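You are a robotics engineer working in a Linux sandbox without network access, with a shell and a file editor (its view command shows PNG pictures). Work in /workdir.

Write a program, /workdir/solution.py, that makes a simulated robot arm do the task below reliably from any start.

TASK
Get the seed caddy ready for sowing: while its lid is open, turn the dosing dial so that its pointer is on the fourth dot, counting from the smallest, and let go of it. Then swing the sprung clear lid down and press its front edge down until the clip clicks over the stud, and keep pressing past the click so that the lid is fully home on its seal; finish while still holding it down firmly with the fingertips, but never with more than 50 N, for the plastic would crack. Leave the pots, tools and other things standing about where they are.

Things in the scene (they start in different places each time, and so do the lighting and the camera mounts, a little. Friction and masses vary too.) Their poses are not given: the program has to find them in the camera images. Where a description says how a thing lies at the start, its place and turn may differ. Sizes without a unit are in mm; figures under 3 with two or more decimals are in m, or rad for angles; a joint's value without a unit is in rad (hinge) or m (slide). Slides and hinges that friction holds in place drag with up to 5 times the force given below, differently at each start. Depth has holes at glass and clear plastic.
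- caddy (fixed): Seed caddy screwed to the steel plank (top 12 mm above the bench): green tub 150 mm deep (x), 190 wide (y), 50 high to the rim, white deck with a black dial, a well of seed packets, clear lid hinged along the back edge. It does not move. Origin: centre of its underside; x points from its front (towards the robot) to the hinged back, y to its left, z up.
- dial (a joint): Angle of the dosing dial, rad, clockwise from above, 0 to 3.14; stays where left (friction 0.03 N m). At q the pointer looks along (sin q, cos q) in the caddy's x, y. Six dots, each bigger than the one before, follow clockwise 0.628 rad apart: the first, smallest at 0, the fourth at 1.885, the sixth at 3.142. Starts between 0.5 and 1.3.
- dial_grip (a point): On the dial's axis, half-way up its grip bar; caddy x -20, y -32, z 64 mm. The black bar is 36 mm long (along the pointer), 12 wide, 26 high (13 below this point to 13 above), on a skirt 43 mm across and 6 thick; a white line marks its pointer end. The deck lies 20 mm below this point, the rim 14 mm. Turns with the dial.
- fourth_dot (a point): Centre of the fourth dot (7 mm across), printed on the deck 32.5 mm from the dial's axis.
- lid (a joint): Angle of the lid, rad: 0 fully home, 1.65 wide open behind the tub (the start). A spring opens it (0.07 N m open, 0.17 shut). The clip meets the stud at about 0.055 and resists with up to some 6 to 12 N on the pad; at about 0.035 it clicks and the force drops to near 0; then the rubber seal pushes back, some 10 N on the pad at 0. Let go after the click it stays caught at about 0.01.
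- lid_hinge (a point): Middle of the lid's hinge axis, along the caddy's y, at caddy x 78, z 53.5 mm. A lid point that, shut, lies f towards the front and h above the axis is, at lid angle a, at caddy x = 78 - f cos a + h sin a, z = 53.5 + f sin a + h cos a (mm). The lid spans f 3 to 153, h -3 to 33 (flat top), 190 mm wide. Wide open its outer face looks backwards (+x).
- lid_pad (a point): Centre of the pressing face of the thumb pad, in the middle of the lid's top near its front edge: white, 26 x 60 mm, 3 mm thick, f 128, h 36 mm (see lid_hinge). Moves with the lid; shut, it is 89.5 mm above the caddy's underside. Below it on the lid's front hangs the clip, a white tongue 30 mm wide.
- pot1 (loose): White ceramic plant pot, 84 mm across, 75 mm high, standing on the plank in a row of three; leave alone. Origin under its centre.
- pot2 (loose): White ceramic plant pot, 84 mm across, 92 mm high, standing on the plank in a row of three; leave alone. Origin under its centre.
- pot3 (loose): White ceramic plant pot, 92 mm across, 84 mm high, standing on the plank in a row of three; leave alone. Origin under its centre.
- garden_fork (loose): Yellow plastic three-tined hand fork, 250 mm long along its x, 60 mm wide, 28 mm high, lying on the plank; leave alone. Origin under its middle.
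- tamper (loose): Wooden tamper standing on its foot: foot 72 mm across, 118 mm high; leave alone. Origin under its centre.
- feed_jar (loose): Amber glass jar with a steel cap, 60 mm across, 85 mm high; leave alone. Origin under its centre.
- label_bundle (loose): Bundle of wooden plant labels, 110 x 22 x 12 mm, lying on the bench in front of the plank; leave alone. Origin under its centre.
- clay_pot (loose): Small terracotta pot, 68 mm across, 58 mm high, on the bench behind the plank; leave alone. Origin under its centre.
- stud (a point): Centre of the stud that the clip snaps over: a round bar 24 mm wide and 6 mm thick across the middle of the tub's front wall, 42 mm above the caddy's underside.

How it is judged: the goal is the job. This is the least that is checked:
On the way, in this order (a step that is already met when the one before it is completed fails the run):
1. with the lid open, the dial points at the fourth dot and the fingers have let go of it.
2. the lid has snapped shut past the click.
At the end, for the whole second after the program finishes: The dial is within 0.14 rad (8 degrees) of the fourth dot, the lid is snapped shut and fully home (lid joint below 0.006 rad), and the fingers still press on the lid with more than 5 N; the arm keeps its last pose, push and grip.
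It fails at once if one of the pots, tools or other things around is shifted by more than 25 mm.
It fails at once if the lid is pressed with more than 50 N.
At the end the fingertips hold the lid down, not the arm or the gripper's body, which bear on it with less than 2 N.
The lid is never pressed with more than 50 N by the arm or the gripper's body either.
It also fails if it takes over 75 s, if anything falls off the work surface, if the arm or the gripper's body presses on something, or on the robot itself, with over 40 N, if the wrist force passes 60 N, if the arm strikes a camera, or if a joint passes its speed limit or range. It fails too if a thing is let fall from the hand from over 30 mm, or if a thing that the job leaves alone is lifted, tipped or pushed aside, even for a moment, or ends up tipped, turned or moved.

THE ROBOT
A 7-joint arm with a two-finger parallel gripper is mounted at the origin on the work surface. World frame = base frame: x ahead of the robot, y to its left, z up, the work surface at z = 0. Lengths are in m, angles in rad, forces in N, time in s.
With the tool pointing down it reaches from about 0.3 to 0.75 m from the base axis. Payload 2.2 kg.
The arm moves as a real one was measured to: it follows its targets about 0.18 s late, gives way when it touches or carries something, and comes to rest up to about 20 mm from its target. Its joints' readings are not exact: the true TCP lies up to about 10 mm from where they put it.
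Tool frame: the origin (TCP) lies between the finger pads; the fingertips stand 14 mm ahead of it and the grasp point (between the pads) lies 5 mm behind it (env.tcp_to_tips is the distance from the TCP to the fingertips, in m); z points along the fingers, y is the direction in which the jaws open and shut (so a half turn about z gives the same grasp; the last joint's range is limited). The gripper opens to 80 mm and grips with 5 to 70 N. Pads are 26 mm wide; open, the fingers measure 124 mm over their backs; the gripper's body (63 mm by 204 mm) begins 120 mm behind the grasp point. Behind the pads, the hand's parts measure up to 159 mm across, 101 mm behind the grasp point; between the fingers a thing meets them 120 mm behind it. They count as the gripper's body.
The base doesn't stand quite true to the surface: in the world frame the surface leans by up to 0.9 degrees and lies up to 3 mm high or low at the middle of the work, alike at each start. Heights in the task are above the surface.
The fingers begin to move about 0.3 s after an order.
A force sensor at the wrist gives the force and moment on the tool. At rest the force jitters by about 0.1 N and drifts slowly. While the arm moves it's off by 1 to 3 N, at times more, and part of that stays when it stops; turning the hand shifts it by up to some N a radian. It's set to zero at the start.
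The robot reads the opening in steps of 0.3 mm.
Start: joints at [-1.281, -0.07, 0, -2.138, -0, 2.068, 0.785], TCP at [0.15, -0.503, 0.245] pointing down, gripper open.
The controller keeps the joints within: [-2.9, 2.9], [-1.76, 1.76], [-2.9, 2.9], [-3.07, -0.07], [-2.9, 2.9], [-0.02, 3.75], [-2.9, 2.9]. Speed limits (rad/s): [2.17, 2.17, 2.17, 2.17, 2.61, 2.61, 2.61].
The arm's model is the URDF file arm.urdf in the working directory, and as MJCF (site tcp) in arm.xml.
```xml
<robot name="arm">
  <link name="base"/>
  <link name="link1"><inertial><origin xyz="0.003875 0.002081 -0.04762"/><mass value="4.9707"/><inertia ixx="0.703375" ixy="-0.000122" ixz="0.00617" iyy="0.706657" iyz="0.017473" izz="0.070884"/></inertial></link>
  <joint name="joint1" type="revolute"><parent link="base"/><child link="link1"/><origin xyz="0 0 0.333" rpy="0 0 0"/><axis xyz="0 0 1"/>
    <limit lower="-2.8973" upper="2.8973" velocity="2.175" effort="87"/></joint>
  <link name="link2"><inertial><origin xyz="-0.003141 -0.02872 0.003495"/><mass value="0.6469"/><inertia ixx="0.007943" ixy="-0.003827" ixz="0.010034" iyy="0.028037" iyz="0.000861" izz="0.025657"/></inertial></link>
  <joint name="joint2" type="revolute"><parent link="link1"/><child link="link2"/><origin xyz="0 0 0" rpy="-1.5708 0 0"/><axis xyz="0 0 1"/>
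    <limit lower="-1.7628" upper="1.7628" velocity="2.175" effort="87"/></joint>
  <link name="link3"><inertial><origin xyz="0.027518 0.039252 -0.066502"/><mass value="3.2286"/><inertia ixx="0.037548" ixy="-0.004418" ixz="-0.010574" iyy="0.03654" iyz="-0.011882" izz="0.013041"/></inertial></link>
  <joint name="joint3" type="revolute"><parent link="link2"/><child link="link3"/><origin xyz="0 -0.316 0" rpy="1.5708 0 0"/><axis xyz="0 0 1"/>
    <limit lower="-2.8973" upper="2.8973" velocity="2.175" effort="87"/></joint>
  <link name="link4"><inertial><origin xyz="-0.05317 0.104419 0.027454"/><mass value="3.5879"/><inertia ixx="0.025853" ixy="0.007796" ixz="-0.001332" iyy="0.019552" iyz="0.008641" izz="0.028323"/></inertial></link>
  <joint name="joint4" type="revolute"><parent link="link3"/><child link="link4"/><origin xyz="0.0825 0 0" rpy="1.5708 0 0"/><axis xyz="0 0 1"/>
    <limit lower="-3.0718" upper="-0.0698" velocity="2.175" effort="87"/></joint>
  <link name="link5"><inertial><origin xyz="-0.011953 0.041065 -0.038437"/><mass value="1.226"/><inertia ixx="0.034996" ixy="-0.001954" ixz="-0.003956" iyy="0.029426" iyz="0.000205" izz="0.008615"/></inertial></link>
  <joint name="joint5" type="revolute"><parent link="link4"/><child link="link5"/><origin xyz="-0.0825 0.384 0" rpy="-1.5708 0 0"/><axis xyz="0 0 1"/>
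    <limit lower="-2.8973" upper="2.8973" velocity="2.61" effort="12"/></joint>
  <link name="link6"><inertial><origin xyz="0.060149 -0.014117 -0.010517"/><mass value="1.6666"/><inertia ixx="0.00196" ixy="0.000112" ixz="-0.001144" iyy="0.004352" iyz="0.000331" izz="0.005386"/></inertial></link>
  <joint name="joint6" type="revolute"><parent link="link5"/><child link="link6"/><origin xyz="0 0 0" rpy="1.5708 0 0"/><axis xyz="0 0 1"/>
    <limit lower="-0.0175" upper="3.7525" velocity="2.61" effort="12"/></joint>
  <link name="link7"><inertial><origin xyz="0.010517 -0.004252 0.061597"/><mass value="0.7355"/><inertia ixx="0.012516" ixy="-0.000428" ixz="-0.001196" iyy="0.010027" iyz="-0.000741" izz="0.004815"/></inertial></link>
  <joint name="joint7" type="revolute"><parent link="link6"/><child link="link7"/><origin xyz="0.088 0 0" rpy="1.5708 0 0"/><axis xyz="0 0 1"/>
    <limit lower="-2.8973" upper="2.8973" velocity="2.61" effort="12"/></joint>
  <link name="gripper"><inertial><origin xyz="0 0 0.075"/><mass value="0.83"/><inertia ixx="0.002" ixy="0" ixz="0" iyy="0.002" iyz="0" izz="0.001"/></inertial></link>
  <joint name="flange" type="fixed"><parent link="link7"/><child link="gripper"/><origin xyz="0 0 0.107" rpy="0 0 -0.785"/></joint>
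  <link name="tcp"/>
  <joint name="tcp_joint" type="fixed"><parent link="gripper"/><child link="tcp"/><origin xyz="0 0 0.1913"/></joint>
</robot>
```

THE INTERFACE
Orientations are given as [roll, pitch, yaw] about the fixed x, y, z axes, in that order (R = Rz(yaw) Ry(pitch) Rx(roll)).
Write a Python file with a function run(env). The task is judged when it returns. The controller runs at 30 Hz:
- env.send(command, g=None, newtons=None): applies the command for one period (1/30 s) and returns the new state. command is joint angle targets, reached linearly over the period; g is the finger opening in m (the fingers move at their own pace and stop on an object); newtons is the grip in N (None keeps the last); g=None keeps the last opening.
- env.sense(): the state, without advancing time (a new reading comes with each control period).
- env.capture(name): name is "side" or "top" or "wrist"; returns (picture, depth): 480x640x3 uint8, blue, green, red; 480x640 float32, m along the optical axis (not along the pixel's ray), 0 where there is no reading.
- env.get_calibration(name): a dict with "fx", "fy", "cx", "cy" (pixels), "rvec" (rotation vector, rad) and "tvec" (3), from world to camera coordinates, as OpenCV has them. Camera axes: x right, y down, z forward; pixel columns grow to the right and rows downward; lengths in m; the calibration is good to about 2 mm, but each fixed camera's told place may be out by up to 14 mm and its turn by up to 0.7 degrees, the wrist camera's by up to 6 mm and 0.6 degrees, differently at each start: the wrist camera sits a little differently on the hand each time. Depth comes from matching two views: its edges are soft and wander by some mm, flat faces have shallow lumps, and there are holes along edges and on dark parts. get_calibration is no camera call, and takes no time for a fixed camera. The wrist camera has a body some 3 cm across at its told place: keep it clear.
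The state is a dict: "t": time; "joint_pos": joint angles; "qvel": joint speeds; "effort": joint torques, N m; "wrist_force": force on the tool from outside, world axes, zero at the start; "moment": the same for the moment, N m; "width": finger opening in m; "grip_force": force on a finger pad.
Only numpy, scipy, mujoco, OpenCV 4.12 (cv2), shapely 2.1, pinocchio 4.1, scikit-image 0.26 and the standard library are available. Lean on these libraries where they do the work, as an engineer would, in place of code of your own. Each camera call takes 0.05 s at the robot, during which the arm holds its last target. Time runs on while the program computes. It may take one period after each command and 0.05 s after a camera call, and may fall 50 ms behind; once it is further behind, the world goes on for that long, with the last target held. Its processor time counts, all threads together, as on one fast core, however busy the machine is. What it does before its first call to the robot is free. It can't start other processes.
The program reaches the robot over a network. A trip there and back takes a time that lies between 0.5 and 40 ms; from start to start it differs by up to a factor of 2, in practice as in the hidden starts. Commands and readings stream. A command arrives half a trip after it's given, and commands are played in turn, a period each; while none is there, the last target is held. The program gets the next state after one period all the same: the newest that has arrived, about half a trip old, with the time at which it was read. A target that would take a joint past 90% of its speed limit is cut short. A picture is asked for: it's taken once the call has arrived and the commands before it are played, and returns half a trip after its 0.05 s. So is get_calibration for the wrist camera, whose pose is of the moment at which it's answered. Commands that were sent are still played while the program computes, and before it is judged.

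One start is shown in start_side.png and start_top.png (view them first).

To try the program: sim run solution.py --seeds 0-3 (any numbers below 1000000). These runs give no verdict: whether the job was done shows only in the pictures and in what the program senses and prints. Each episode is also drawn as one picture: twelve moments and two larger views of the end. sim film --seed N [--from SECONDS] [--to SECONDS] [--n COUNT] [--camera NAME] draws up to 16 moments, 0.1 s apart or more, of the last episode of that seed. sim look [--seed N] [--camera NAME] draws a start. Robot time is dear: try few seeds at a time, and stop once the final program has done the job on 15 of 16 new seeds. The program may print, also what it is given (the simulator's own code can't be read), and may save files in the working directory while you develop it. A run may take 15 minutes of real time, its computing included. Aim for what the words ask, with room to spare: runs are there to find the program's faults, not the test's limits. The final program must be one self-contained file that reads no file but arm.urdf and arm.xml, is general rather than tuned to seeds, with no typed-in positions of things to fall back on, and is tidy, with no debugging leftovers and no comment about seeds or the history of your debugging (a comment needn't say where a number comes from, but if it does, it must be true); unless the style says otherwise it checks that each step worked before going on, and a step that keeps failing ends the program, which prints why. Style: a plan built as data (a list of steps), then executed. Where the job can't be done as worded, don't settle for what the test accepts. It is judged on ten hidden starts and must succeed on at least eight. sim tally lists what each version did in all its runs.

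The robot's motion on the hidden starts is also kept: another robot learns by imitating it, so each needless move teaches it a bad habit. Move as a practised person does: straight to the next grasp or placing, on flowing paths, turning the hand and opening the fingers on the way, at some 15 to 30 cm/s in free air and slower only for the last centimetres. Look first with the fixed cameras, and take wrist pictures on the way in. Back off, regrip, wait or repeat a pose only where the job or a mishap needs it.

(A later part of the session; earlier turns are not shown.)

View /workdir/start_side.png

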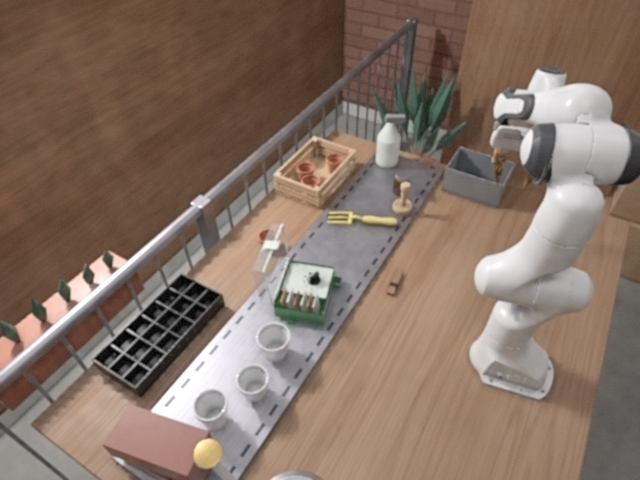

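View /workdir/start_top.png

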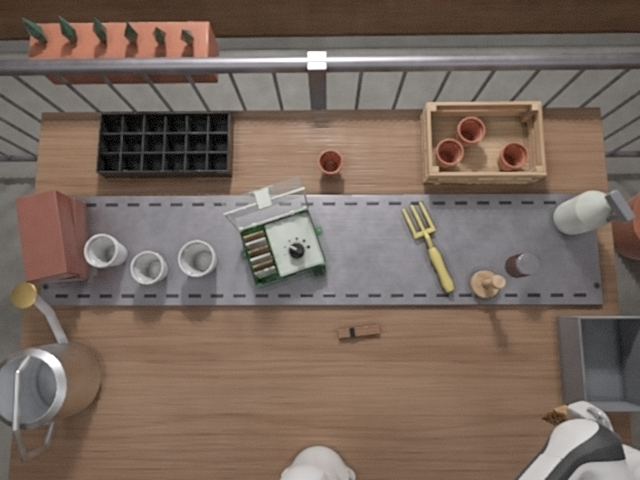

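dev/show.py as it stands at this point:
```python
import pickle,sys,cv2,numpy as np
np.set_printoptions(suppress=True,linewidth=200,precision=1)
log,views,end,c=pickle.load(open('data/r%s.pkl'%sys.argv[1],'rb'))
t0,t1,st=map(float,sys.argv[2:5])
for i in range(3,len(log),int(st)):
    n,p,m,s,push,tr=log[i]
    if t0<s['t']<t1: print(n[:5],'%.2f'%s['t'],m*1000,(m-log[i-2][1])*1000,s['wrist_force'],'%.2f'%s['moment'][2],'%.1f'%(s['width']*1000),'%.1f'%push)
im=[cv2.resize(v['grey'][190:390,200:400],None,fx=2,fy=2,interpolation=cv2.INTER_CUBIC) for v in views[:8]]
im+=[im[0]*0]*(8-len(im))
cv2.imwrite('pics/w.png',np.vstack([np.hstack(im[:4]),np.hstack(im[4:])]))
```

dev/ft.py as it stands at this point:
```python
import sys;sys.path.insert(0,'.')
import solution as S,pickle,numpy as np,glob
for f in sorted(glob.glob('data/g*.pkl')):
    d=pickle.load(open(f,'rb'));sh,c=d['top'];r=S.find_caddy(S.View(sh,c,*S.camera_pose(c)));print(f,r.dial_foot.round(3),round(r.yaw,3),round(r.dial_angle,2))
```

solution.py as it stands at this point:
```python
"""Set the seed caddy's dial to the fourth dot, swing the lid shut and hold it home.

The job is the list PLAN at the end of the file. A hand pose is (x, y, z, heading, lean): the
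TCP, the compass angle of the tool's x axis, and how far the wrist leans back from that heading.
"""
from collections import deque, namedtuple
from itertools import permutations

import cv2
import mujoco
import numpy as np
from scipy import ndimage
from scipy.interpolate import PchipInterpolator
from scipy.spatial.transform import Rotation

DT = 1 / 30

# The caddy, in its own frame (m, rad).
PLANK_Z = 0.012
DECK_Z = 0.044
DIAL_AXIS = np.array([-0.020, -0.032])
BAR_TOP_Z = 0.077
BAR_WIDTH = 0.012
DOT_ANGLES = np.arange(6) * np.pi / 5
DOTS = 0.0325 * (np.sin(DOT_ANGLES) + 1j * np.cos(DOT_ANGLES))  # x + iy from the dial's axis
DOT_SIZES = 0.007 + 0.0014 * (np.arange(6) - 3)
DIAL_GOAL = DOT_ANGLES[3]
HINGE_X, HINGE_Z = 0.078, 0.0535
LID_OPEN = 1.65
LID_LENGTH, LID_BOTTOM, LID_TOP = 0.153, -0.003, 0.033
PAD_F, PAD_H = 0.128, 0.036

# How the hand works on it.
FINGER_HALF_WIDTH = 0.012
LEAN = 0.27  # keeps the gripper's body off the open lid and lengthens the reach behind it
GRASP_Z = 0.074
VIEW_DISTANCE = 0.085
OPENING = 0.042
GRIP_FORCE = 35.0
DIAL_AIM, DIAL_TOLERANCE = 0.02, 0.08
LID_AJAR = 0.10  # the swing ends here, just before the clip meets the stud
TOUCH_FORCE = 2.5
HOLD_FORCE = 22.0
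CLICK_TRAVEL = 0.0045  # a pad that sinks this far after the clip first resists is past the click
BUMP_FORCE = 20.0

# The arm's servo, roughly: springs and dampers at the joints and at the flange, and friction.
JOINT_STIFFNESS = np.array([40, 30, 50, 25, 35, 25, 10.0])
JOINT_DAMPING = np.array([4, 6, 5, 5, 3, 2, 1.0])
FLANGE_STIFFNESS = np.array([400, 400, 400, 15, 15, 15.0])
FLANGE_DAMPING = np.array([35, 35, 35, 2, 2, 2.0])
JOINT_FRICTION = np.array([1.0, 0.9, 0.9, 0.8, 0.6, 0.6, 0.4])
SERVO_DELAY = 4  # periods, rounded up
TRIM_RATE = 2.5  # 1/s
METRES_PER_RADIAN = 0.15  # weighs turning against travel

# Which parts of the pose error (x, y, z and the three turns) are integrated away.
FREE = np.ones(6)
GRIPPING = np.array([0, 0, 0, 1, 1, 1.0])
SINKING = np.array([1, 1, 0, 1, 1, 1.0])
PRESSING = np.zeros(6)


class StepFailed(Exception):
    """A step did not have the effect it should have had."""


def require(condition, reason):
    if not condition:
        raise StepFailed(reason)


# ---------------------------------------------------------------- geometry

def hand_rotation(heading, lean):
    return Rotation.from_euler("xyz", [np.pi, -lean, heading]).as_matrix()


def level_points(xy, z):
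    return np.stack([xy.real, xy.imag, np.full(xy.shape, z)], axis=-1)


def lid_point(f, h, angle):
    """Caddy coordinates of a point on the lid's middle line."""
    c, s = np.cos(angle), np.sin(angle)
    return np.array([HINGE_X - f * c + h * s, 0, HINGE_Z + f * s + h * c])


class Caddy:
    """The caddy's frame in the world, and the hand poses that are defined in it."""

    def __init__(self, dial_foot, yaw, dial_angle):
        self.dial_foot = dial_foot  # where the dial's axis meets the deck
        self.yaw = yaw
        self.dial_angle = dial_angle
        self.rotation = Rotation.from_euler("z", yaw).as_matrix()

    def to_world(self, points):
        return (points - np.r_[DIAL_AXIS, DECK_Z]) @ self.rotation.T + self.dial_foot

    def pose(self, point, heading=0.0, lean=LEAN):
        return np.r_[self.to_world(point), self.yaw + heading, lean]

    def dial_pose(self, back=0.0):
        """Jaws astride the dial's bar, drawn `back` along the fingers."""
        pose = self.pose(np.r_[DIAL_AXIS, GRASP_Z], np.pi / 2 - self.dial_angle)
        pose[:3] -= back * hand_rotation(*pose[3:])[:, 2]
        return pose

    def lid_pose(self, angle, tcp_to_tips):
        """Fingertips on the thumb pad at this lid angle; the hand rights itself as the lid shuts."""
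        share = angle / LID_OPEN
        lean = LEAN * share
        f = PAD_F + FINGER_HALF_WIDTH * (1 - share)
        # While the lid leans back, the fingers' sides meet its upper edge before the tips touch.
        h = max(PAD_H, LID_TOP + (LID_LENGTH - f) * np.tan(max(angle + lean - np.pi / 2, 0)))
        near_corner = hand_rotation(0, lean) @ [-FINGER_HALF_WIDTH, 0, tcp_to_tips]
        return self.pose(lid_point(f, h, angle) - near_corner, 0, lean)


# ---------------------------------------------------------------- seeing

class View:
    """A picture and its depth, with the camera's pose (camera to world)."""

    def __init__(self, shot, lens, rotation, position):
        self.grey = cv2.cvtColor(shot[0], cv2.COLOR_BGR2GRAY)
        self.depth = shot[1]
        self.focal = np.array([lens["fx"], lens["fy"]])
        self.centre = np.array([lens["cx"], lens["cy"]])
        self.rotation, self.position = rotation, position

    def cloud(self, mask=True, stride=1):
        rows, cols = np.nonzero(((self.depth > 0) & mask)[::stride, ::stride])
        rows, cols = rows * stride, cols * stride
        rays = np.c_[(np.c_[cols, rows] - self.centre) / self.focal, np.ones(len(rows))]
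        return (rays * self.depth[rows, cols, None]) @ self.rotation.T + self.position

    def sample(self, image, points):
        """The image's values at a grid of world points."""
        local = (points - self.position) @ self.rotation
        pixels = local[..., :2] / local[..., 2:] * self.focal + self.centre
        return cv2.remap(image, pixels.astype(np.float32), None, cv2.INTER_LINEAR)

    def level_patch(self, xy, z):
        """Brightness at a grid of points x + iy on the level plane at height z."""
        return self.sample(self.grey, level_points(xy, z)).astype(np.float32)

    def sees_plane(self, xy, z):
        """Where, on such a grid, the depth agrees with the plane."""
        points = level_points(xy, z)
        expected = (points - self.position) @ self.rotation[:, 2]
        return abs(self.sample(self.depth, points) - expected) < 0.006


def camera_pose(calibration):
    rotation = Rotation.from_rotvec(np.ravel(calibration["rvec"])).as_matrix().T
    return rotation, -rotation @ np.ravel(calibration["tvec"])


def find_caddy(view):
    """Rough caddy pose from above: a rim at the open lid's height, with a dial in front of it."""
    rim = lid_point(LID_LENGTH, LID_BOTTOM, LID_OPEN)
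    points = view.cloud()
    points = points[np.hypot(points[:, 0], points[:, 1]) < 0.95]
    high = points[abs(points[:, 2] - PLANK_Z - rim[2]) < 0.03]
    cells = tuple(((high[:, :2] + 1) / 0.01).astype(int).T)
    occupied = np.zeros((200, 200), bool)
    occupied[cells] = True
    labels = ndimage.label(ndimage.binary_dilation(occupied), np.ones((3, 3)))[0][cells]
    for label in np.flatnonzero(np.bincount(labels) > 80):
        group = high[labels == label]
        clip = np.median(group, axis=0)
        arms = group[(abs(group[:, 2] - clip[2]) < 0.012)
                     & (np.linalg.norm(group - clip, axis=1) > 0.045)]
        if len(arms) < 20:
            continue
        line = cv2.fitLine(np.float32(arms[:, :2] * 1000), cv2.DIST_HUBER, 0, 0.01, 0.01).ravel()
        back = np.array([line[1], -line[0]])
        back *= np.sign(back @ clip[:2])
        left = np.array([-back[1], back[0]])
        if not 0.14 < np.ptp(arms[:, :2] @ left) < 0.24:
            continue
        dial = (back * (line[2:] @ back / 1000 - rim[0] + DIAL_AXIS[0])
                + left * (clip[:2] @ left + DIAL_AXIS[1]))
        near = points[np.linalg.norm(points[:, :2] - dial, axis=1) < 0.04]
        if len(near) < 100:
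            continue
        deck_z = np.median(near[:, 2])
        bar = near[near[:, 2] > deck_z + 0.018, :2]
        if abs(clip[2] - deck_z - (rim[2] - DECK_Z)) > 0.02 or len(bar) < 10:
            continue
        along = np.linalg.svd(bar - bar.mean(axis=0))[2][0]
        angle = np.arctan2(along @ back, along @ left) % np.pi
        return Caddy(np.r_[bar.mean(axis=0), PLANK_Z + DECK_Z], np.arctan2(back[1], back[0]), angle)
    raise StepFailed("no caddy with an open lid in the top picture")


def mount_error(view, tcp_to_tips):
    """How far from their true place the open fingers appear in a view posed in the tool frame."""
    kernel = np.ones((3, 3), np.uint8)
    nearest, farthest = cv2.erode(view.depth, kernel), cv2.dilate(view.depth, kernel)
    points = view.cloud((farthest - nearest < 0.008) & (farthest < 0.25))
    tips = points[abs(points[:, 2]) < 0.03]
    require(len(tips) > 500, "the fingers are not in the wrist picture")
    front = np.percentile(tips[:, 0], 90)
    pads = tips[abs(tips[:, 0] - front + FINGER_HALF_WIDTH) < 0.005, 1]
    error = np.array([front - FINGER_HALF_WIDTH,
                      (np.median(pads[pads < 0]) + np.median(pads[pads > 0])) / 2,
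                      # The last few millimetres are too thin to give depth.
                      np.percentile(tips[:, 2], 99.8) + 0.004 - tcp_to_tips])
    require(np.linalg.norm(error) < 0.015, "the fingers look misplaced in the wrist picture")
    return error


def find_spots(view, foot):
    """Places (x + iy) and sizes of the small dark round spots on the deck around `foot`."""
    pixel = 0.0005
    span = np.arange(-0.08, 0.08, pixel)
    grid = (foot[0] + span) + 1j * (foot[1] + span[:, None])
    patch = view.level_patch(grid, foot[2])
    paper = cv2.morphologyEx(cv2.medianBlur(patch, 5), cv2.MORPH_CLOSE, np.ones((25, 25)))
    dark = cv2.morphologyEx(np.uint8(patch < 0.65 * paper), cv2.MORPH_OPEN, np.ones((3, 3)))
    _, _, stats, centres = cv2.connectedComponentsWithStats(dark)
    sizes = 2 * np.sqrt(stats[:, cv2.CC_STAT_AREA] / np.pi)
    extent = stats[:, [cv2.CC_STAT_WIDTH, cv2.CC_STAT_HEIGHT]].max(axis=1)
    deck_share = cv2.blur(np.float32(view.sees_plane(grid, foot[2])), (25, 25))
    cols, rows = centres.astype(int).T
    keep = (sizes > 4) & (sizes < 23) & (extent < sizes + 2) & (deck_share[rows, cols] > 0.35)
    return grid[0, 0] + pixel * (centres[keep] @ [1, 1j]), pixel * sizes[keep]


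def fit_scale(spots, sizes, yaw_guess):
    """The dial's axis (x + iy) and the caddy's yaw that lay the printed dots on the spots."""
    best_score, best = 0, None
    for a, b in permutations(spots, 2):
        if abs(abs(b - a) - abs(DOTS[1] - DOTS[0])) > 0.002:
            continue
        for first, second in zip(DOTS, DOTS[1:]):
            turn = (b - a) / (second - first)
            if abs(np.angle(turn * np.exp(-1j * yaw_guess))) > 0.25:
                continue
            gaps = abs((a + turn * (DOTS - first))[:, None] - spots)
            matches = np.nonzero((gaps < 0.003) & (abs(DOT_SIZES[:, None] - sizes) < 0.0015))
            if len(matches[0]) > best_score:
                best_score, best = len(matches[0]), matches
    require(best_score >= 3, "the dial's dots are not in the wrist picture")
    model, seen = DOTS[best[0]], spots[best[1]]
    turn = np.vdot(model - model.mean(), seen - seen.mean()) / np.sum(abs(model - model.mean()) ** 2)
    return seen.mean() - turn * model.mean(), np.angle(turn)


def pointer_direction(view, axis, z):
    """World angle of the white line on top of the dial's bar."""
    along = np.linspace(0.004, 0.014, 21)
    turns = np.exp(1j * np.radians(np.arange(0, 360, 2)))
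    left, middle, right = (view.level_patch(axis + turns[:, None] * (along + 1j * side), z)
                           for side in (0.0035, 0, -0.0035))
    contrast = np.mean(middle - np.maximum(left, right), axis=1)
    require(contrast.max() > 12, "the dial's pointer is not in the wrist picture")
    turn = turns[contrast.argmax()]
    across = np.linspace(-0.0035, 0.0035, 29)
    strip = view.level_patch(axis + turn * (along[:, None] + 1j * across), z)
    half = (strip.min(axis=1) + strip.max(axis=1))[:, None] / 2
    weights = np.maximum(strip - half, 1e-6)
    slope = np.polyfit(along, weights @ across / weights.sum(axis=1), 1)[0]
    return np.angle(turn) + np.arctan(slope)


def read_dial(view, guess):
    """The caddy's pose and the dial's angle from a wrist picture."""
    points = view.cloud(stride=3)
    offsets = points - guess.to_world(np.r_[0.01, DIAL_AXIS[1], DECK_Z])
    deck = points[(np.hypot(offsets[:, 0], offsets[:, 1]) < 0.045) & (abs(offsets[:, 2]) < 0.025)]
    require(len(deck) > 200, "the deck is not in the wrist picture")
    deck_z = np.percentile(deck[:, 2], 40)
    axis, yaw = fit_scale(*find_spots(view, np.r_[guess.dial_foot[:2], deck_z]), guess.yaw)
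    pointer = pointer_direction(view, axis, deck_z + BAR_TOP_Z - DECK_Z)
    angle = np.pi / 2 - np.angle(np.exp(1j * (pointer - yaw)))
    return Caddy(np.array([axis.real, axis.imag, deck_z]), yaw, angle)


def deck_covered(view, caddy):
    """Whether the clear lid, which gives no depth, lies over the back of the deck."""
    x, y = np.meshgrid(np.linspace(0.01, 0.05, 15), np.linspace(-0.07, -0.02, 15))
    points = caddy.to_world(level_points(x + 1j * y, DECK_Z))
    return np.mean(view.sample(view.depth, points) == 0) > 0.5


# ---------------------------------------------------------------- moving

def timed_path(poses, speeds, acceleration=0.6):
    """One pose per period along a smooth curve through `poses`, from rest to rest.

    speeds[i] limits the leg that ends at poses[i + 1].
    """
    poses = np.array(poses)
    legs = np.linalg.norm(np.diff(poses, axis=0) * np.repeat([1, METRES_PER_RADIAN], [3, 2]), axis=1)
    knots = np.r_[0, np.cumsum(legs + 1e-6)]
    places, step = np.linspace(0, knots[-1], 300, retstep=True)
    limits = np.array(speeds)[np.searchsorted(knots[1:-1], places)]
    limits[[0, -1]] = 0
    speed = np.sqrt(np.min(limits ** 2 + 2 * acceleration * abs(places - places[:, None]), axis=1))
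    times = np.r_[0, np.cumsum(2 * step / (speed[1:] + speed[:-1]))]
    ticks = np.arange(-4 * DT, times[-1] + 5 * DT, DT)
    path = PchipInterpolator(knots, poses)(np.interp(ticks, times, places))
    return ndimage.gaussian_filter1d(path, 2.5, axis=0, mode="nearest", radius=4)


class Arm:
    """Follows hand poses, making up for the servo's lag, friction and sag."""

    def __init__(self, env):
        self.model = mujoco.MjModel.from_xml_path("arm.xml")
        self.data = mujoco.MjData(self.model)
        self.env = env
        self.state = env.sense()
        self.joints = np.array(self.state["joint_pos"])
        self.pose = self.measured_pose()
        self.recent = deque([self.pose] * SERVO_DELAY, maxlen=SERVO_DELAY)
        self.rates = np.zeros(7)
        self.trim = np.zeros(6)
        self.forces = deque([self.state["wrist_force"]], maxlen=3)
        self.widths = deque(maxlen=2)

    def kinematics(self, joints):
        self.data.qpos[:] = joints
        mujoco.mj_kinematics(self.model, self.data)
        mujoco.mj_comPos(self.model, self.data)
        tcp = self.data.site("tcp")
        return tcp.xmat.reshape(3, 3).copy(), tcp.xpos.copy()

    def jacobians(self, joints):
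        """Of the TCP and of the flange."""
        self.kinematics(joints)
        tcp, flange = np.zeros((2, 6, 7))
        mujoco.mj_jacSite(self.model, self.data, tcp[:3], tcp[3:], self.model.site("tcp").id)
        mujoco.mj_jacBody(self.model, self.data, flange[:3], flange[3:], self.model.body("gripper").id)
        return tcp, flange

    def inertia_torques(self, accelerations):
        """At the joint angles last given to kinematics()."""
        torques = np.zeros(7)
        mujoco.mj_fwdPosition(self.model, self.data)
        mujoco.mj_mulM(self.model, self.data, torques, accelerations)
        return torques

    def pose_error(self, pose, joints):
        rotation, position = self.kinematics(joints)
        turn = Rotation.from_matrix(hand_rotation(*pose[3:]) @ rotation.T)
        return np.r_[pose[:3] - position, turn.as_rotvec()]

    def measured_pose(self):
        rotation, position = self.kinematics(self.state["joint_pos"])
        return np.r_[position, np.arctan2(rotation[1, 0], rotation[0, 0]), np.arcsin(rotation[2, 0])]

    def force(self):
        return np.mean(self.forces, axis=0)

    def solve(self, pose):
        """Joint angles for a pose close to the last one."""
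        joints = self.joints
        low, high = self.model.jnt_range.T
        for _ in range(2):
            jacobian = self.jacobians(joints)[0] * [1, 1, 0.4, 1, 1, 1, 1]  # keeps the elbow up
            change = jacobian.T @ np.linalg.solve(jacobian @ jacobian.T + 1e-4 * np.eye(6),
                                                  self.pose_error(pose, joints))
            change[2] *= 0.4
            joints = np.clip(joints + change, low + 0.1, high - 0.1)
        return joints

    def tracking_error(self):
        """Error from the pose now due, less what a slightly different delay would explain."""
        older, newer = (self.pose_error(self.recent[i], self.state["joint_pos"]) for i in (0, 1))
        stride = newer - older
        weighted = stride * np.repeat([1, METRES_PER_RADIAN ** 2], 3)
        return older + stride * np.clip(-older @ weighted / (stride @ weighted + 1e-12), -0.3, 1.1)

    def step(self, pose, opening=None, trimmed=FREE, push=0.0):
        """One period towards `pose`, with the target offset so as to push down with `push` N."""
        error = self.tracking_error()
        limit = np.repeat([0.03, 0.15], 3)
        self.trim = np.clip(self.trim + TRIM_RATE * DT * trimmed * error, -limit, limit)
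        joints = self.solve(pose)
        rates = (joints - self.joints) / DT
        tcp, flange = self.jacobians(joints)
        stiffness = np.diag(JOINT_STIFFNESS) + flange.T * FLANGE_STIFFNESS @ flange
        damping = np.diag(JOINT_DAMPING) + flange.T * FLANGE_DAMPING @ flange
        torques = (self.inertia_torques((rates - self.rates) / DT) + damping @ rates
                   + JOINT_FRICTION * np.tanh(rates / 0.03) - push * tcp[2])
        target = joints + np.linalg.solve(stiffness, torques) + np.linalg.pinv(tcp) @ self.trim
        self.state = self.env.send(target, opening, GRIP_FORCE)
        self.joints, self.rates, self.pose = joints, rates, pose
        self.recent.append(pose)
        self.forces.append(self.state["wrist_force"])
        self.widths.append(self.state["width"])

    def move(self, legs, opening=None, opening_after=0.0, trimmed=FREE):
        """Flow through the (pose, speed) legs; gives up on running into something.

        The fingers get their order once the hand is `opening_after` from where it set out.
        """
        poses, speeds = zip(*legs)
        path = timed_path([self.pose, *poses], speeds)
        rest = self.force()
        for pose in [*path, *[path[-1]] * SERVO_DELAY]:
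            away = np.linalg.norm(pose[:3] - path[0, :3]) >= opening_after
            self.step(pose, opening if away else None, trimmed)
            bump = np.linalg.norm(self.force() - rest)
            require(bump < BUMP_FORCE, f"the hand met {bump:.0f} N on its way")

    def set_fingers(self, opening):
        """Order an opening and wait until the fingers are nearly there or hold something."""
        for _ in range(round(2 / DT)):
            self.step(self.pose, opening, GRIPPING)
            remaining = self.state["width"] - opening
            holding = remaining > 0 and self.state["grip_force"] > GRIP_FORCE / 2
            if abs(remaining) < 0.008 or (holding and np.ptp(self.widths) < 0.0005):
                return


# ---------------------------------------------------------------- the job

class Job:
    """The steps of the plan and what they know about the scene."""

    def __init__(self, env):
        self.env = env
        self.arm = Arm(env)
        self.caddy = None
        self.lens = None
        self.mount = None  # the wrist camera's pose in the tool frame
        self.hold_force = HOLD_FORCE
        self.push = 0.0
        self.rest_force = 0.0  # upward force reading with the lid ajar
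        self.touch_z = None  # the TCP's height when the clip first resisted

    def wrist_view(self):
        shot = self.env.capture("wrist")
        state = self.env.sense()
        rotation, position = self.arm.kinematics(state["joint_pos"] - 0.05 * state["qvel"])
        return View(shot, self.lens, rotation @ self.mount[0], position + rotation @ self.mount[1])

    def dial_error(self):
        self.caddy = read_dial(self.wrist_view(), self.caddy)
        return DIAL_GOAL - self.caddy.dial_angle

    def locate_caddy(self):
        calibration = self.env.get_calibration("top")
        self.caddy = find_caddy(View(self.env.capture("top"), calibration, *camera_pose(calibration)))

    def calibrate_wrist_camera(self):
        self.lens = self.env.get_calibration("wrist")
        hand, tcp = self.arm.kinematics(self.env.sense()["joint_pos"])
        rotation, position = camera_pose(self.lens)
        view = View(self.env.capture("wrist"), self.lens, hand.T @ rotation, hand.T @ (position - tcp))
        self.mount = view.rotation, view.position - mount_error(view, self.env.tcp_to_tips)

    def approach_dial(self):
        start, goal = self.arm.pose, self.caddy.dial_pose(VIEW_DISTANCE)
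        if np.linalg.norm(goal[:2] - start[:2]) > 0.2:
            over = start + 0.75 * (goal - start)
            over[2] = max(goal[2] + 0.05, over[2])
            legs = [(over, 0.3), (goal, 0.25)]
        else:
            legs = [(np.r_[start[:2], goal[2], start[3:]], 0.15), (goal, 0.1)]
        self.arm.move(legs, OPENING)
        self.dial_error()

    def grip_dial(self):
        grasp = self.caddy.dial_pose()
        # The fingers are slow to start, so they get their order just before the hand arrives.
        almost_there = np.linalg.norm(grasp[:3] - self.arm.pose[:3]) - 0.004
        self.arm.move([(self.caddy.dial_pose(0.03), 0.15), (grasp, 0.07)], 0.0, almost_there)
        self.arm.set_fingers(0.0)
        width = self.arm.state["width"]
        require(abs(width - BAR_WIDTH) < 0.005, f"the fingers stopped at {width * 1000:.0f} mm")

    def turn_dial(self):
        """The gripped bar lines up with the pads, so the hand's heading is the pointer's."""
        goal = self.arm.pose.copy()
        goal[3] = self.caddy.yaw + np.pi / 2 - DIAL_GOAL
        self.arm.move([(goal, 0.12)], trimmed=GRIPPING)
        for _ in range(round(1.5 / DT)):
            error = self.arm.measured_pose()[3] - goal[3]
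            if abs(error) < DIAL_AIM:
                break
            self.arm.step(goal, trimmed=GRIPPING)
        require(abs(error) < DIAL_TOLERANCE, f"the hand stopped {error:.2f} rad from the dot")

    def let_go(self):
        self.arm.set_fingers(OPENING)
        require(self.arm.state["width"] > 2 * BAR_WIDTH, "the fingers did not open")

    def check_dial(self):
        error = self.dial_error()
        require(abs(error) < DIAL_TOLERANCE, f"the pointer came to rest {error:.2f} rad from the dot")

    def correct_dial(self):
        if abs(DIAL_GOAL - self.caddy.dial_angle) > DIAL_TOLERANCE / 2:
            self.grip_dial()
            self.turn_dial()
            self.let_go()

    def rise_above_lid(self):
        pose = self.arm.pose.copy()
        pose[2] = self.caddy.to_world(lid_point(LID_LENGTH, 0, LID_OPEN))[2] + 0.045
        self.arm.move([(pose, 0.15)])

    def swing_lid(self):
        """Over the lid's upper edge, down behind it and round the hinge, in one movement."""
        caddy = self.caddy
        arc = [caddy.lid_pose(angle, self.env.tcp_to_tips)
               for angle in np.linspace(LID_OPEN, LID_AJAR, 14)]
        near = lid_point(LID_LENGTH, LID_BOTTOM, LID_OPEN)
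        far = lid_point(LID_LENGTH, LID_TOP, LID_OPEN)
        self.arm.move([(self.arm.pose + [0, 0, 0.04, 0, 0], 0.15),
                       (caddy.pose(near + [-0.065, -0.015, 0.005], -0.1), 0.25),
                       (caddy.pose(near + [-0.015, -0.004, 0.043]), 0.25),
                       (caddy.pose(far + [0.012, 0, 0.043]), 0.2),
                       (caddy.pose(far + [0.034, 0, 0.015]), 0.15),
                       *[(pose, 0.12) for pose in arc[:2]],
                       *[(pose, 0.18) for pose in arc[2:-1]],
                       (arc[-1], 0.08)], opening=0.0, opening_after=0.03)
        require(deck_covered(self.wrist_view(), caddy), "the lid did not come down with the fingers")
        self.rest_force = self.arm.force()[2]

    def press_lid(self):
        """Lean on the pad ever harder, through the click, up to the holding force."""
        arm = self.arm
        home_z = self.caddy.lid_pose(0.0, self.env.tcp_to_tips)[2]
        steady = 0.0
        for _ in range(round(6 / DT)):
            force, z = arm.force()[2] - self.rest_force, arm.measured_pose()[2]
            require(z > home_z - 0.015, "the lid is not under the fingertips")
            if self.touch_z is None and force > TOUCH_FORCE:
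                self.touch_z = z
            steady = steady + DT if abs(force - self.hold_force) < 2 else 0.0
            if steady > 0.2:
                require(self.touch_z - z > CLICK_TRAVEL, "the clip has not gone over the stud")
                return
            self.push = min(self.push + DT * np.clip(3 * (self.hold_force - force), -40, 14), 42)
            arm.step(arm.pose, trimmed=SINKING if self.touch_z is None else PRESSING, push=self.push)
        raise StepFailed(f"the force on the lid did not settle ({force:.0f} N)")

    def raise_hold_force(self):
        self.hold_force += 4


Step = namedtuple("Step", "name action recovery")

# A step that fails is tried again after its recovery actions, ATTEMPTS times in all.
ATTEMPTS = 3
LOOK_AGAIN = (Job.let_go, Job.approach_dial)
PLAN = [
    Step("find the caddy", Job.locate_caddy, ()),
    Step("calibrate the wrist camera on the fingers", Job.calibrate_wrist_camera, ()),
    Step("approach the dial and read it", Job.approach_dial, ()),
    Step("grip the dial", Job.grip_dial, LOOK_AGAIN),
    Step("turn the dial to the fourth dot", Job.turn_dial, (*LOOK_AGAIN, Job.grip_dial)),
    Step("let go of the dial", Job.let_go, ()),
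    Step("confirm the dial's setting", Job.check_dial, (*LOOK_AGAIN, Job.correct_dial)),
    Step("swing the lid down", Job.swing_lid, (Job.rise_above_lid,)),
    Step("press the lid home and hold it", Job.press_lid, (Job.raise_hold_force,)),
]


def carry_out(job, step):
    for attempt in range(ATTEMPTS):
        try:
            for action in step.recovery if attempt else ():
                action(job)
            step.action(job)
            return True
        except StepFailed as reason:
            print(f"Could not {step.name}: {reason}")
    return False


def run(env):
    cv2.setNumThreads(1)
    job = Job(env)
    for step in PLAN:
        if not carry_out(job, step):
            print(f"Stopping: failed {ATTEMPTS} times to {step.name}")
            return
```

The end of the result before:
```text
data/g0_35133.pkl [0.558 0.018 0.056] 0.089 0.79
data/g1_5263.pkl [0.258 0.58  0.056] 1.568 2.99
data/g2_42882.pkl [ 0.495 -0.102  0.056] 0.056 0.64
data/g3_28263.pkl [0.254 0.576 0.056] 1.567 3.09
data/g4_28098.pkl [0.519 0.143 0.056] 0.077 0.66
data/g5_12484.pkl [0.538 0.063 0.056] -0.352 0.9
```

```bash
cd /workdir; python3 - <<'E'
s=open('solution.py').read()
s=s[:s.index("def find_caddy")]+'''def caddy_under_rim(group, points):
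    """The caddy whose open lid has `group` for its upper edge, or None if the shape is wrong."""
    rim = lid_point(LID_LENGTH, LID_BOTTOM, LID_OPEN)
    clip = np.median(group, axis=0)
    arms = group[(abs(group[:, 2] - clip[2]) < 0.012) & (np.linalg.norm(group - clip, axis=1) > 0.045)]
    if len(arms) < 20:
        return None
    line = cv2.fitLine(np.float32(arms[:, :2] * 1000), cv2.DIST_HUBER, 0, 0.01, 0.01).ravel()
    back = np.array([line[1], -line[0]])
    back *= np.sign(back @ clip[:2])
    left = np.array([-back[1], back[0]])
    dial = (back * (line[2:] @ back / 1000 - rim[0] + DIAL_AXIS[0])
            + left * (clip[:2] @ left + DIAL_AXIS[1]))
    deck = points[np.linalg.norm(points[:, :2] - dial - 0.05 * back, axis=1) < 0.022, 2]
    if len(deck) < 50 or np.mean(abs(clip[2] - deck - rim[2] + DECK_Z) < 0.015) < 0.8:
        return None
    near = points[np.linalg.norm(points[:, :2] - dial, axis=1) < 0.04]
    bar = near[near[:, 2] > np.median(deck) + 0.018, :2]
    if len(bar) < 10:
        return None
    along = np.linalg.svd(bar - bar.mean(axis=0), full_matrices=False)[2][0]
    angle = np.arctan2(along @ back, along @ left) % np.pi
    return Caddy(np.r_[bar.mean(axis=0), PLANK_Z + DECK_Z], np.arctan2(back[1], back[0]),
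                 np.clip(angle, *DIAL_START_RANGE))


def green_share(view, caddy):
    """How much of the picture is green where the tub would be."""
    x, y = np.meshgrid(np.linspace(-0.085, 0.085, 60), np.linspace(-0.105, 0.105, 70))
    colours = view.sample(view.picture, caddy.to_world(level_points(x + 1j * y, DECK_Z)))
    return np.mean(colours[..., 1] > 1.15 * colours[..., ::2].max(axis=-1) + 2)


def find_caddy(view):
    """Rough caddy pose from above: a rim at the open lid's height, behind a green tub with a dial."""
    points = view.cloud()
    points = points[(np.hypot(points[:, 0], points[:, 1]) < 0.95) & (points[:, 2] > 0.02)]
    high = points[abs(points[:, 2] - PLANK_Z - lid_point(LID_LENGTH, 0, LID_OPEN)[2]) < 0.035]
    cells = tuple(((high[:, :2] + 1) / 0.01).astype(int).T)
    occupied = np.zeros((200, 200), bool)
    occupied[cells] = True
    labels = ndimage.label(ndimage.binary_dilation(occupied), np.ones((3, 3)))[0][cells]
    candidates = [caddy_under_rim(high[labels == label], points)
                  for label in np.flatnonzero(np.bincount(labels) > 80)]
    caddy = max(filter(None, candidates), key=lambda found: green_share(view, found), default=None)
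    require(caddy and green_share(view, caddy) > 0.005, "no open green caddy in the top picture")
    return caddy


'''+s[s.index("def mount_error"):]
s=s.replace('''        self.grey = cv2.cvtColor(shot[0], cv2.COLOR_BGR2GRAY)
        self.depth = shot[1]
''','''        self.picture, self.depth = shot
        self.grey = cv2.cvtColor(self.picture, cv2.COLOR_BGR2GRAY)
''').replace("DIAL_GOAL = DOT","DIAL_START_RANGE = 0.5, 1.3\nDIAL_GOAL = DOT")
open('solution.py','w').write(s)
E
sed -i 's/round(r.dial_angle,2))/round(r.dial_angle,2),S.green_share(S.View(sh,c,*S.camera_pose(c)),r))/' dev/ft.py; python3 dev/ft.py; python3 dev/show.py 28098 4.5 9.5 3
```

```bash
cd /workdir; sim film --seed 5 --from 4.5 --to 12.5 --n 16 --camera side
```

```text
data/g0_35133.pkl [0.558 0.018 0.056] 0.089 0.78 0.08166666666666667
data/g1_5263.pkl [ 0.507 -0.071  0.056] -0.291 1.09 0.05071428571428571
data/g2_42882.pkl [ 0.495 -0.102  0.056] 0.056 0.67 0.08738095238095238
data/g3_28263.pkl [0.581 0.014 0.056] -0.486 1.3 0.05380952380952381
data/g4_28098.pkl [0.519 0.144 0.056] 0.077 0.62 0.07714285714285714
data/g5_12484.pkl [0.538 0.064 0.056] -0.352 0.92 0.045476190476190476
grip_ 4.59 [ 514.2  129.1  140.6 1081.   274.5] [-0.2 -0.9  5.2 -4.6  4.5] [ 0.4 -3.5 -0.3] 0.11 42.0 0.0
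grip_ 4.69 [ 517.1  132.8  127.1 1103.5  274.1] [0.5 0.3 3.5 1.4 4.1] [ 0.2 -2.2 -1.3] 0.10 42.0 0.0
grip_ 4.79 [ 518.7  135.6  116.6 1109.5  272.7] [0.7 1.1 1.7 2.7 2.7] [-0.9 -3.2 -1.4] 0.10 42.0 0.0
grip_ 4.89 [ 519.2  137.1  109.3 1107.6  271.2] [0.1 1.1 1.4 0.4 1.2] [-1.  -2.  -1.4] 0.09 42.0 0.0
grip_ 4.99 [ 519.5  138.3  103.1 1105.   270.3] [-0.4  0.6  2.  -2.2  0.3] [-1.  -2.8 -0.8] 0.10 42.0 0.0
grip_ 5.09 [ 519.9  139.4   96.6 1103.9  269.7] [-0.8  0.   2.  -3.3 -0.3] [-0.3 -2.  -0.5] 0.10 42.0 0.0
grip_ 5.19 [ 520.1  140.4   90.7 1103.6  269.1] [-1.1 -0.2  0.9 -3.6 -0.9] [ 0.2 -2.7 -0.6] 0.09 42.0 0.0
grip_ 5.29 [ 520.   140.4   87.4 1102.8  267.7] [-1.4 -0.6 -0.6 -4.5 -2.3] [-0.3 -2.9 -1.3] 0.09 42.0 0.0
grip_ 5.39 [ 520.   140.5   87.1 1102.7  267.5] [-1.4 -0.7 -0.6 -4.6 -2.5] [ 0.3 -2.7 -0.9] 0.08 41.7 0.0
grip_ 5.49 [ 520.   140.5   87.2 1102.7  267.5] [-1.4 -0.7 -0.6 -4.6 -2.5] [-0.1 -2.9 -0.7] 0.09 35.1 0.0
grip_ 5.59 [ 520.   140.5   87.2 1102.7  267.5] [-1.4 -0.7 -0.6 -4.6 -2.5] [-0.  -2.9 -0.5] 0.10 25.6 0.0
grip_ 5.69 [ 520.   140.5   87.2 1102.7  267.5] [-1.4 -0.7 -0.6 -4.6 -2.5] [-0.1 -3.2 -0.7] 0.10 15.5 0.0
grip_ 5.79 [ 520.1  140.5   87.2 1102.8  267.6] [-1.3 -0.7 -0.5 -4.4 -2.4] [ 1.5 -4.  -3. ] 0.07 9.8 0.0
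turn_ 5.89 [ 520.1  140.5   87.2 1103.3  267.6] [-1.3 -0.7 -0.5 -3.9 -2.4] [ 1.4 -4.  -2.8] 0.06 9.8 0.0
turn_ 5.99 [ 520.1  140.5   87.2 1103.6  267.6] [-1.3 -0.7 -0.5 -1.5 -2.4] [ 1.4 -3.8 -2.9] 0.06 9.8 0.0
turn_ 6.09 [ 520.2  140.4   87.2 1103.   267.7] [-1.2 -0.8 -0.5 13.8 -2.3] [-0.8 -2.9 -1.4] 0.29 9.8 0.0
turn_ 6.19 [ 520.2  140.5   87.2 1077.   268.3] [-1.2 -0.7 -0.6 33.  -1.7] [-2.8 -4.5  1.2] 0.42 9.8 0.0
turn_ 6.29 [ 520.1  140.7   87.2 1010.7  270.5] [-1.3 -0.5 -0.5 37.4  0.5] [-4.  -4.1  1. ] 0.40 9.8 0.0
turn_ 6.39 [519.9 140.9  87.3 927.3 271.9] [-1.5 -0.2 -0.5 33.4  1.9] [-3.4 -3.8  0.9] 0.33 9.8 0.0
turn_ 6.49 [519.7 141.2  87.3 843.1 272. ] [-1.7  0.1 -0.5 29.2  2. ] [-2.8 -4.4  0.7] 0.32 9.8 0.0
turn_ 6.59 [519.6 141.5  87.3 761.1 271.6] [-1.8  0.4 -0.4 27.2  1.6] [-3.6 -3.2  1.4] 0.33 9.8 0.0
turn_ 6.69 [519.5 141.8  87.4 680.  270.8] [-1.9  0.7 -0.4 26.1  0.8] [-4.  -2.6  2.1] 0.33 9.8 0.0
turn_ 6.79 [519.4 142.1  87.4 599.4 269.9] [-2.1  0.9 -0.4 25.5 -0.1] [-4.6 -3.7  1.1] 0.31 9.8 0.0
turn_ 6.89 [519.2 142.4  87.4 518.8 269.3] [-2.2  1.2 -0.4 24.9 -0.7] [-4.4 -2.3  1.4] 0.33 9.8 0.0
turn_ 6.99 [519.1 142.6  87.4 438.3 268.8] [-2.3  1.5 -0.4 24.4 -1.2] [-4.5 -2.1  1.8] 0.31 9.8 0.0
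turn_ 7.09 [519.1 142.8  87.4 357.9 268.4] [-2.3  1.7 -0.4 24.  -1.6] [-6.  -2.9  3. ] 0.30 9.8 0.0
turn_ 7.19 [519.  143.1  87.3 277.4 267.5] [-2.4  1.9 -0.4 23.5 -2.5] [-6.  -1.9  3.9] 0.28 9.8 0.0
turn_ 7.29 [518.9 143.3  87.3 196.9 269.3] [-2.5  2.1 -0.4 23.  -0.7] [-5.7 -2.6  3.9] 0.24 9.8 0.0
turn_ 7.39 [518.8 143.5  87.4 116.4 273.5] [-2.6  2.3 -0.4 22.5  3.5] [-3.9 -3.2  1.6] 0.21 9.8 0.0
turn_ 7.49 [518.8 143.6  87.4  36.2 276.6] [-2.6  2.5 -0.4 22.2  6.6] [-2.  -0.8 -0.2] 0.23 9.8 0.0
turn_ 7.59 [518.8 143.8  87.4 -43.9 277. ] [-2.6  2.6 -0.4 22.1  7. ] [-2.8 -1.6 -0.7] 0.23 9.8 0.0
turn_ 7.69 [ 518.8  144.    87.4 -123.   275.8] [-2.6  2.8 -0.4 19.9  5.8] [-3.9 -1.  -0.2] 0.20 9.8 0.0
turn_ 7.79 [ 518.9  144.1   87.4 -191.   274. ] [-2.5  3.  -0.3 11.6  4. ] [-3.4 -0.6  0.5] 0.15 9.8 0.0
turn_ 7.89 [ 519.   144.2   87.4 -229.4  272.2] [-2.4  3.  -0.3  2.6  2.2] [-2.9 -0.1 -0.6] 0.16 9.8 0.0
turn_ 7.99 [ 519.   144.1   87.4 -236.9  271.7] [-2.4  3.  -0.3  1.8  1.7] [-3.2  0.3 -0.9] 0.23 9.8 0.0
turn_ 8.09 [ 519.   144.1   87.4 -236.9  271.7] [-2.4  3.  -0.3  2.2  1.7] [-2.9  0.4 -0.9] 0.25 9.8 0.0
let_g 8.19 [ 519.   144.1   87.4 -236.9  271.7] [-2.4  3.  -0.3  2.2  1.7] [-3.1  0.3 -1. ] 0.24 9.8 0.0
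let_g 8.29 [ 519.   144.1   87.4 -236.9  271.7] [-2.4  3.  -0.3  2.2  1.7] [-3.2  0.5 -0.9] 0.24 9.8 0.0
let_g 8.39 [ 519.   144.1   87.4 -236.9  271.7] [-2.4  3.  -0.3  2.2  1.7] [-3.1  0.5 -0.9] 0.23 9.8 0.0
let_g 8.49 [ 519.   144.2   87.4 -236.9  271.7] [-2.4  3.  -0.3  2.2  1.7] [-3.1  0.3 -0.9] 0.11 11.7 0.0
let_g 8.59 [ 519.5  144.2   87.8 -237.2  272.5] [-1.9  3.   0.1  1.9  2.5] [-1.2 -0.3 -0.3] 0.05 19.9 0.0
let_g 8.69 [ 520.   144.4   88.2 -237.3  273.3] [-1.4  3.2  0.5  1.8  3.3] [-1.  -1.1 -0.7] 0.03 29.7 0.0
swing 8.87 [ 520.4  144.5   88.5 -237.4  273.9] [-1.   3.3  0.8  1.7  3.9] [-1.2 -1.  -0.4] 0.04 41.4 0.0
swing 8.97 [ 520.5  144.5   88.6 -237.5  274.1] [-0.9  3.3  0.8  1.7  4.1] [-1.5 -1.  -0.3] 0.04 42.0 0.0
swing 9.07 [ 520.6  144.5   88.8 -237.5  274.2] [-0.8  3.3  0.1  1.6  4.2] [-1.6 -0.8 -0.4] 0.05 42.0 0.0
swing 9.17 [ 520.6  143.2   89.8 -240.1  270.6] [-0.8  2.1 -2.7 -0.9  0.6] [-1.6 -0.4 -0.2] 0.04 42.0 0.0
swing 9.27 [ 521.3  141.3   95.6 -241.3  267. ] [-0.1  0.1 -5.8 -2.2 -3. ] [-1.4 -0.7 -1. ] 0.03 42.0 0.0
swing 9.37 [ 523.1  139.4  107.7 -241.7  265.9] [ 1.6 -1.8 -6.9 -2.7 -4.1] [-1.3 -0.1 -0.7] 0.03 42.0 0.0
swing 9.47 [ 525.1  138.8  123.5 -240.3  266.7] [ 3.2 -2.7 -6.4 -4.5 -3.3] [-1.4 -0.6 -1.8] 0.03 42.0 0.0
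```

```text
picture: /workdir/pics/part_0_5.png
```

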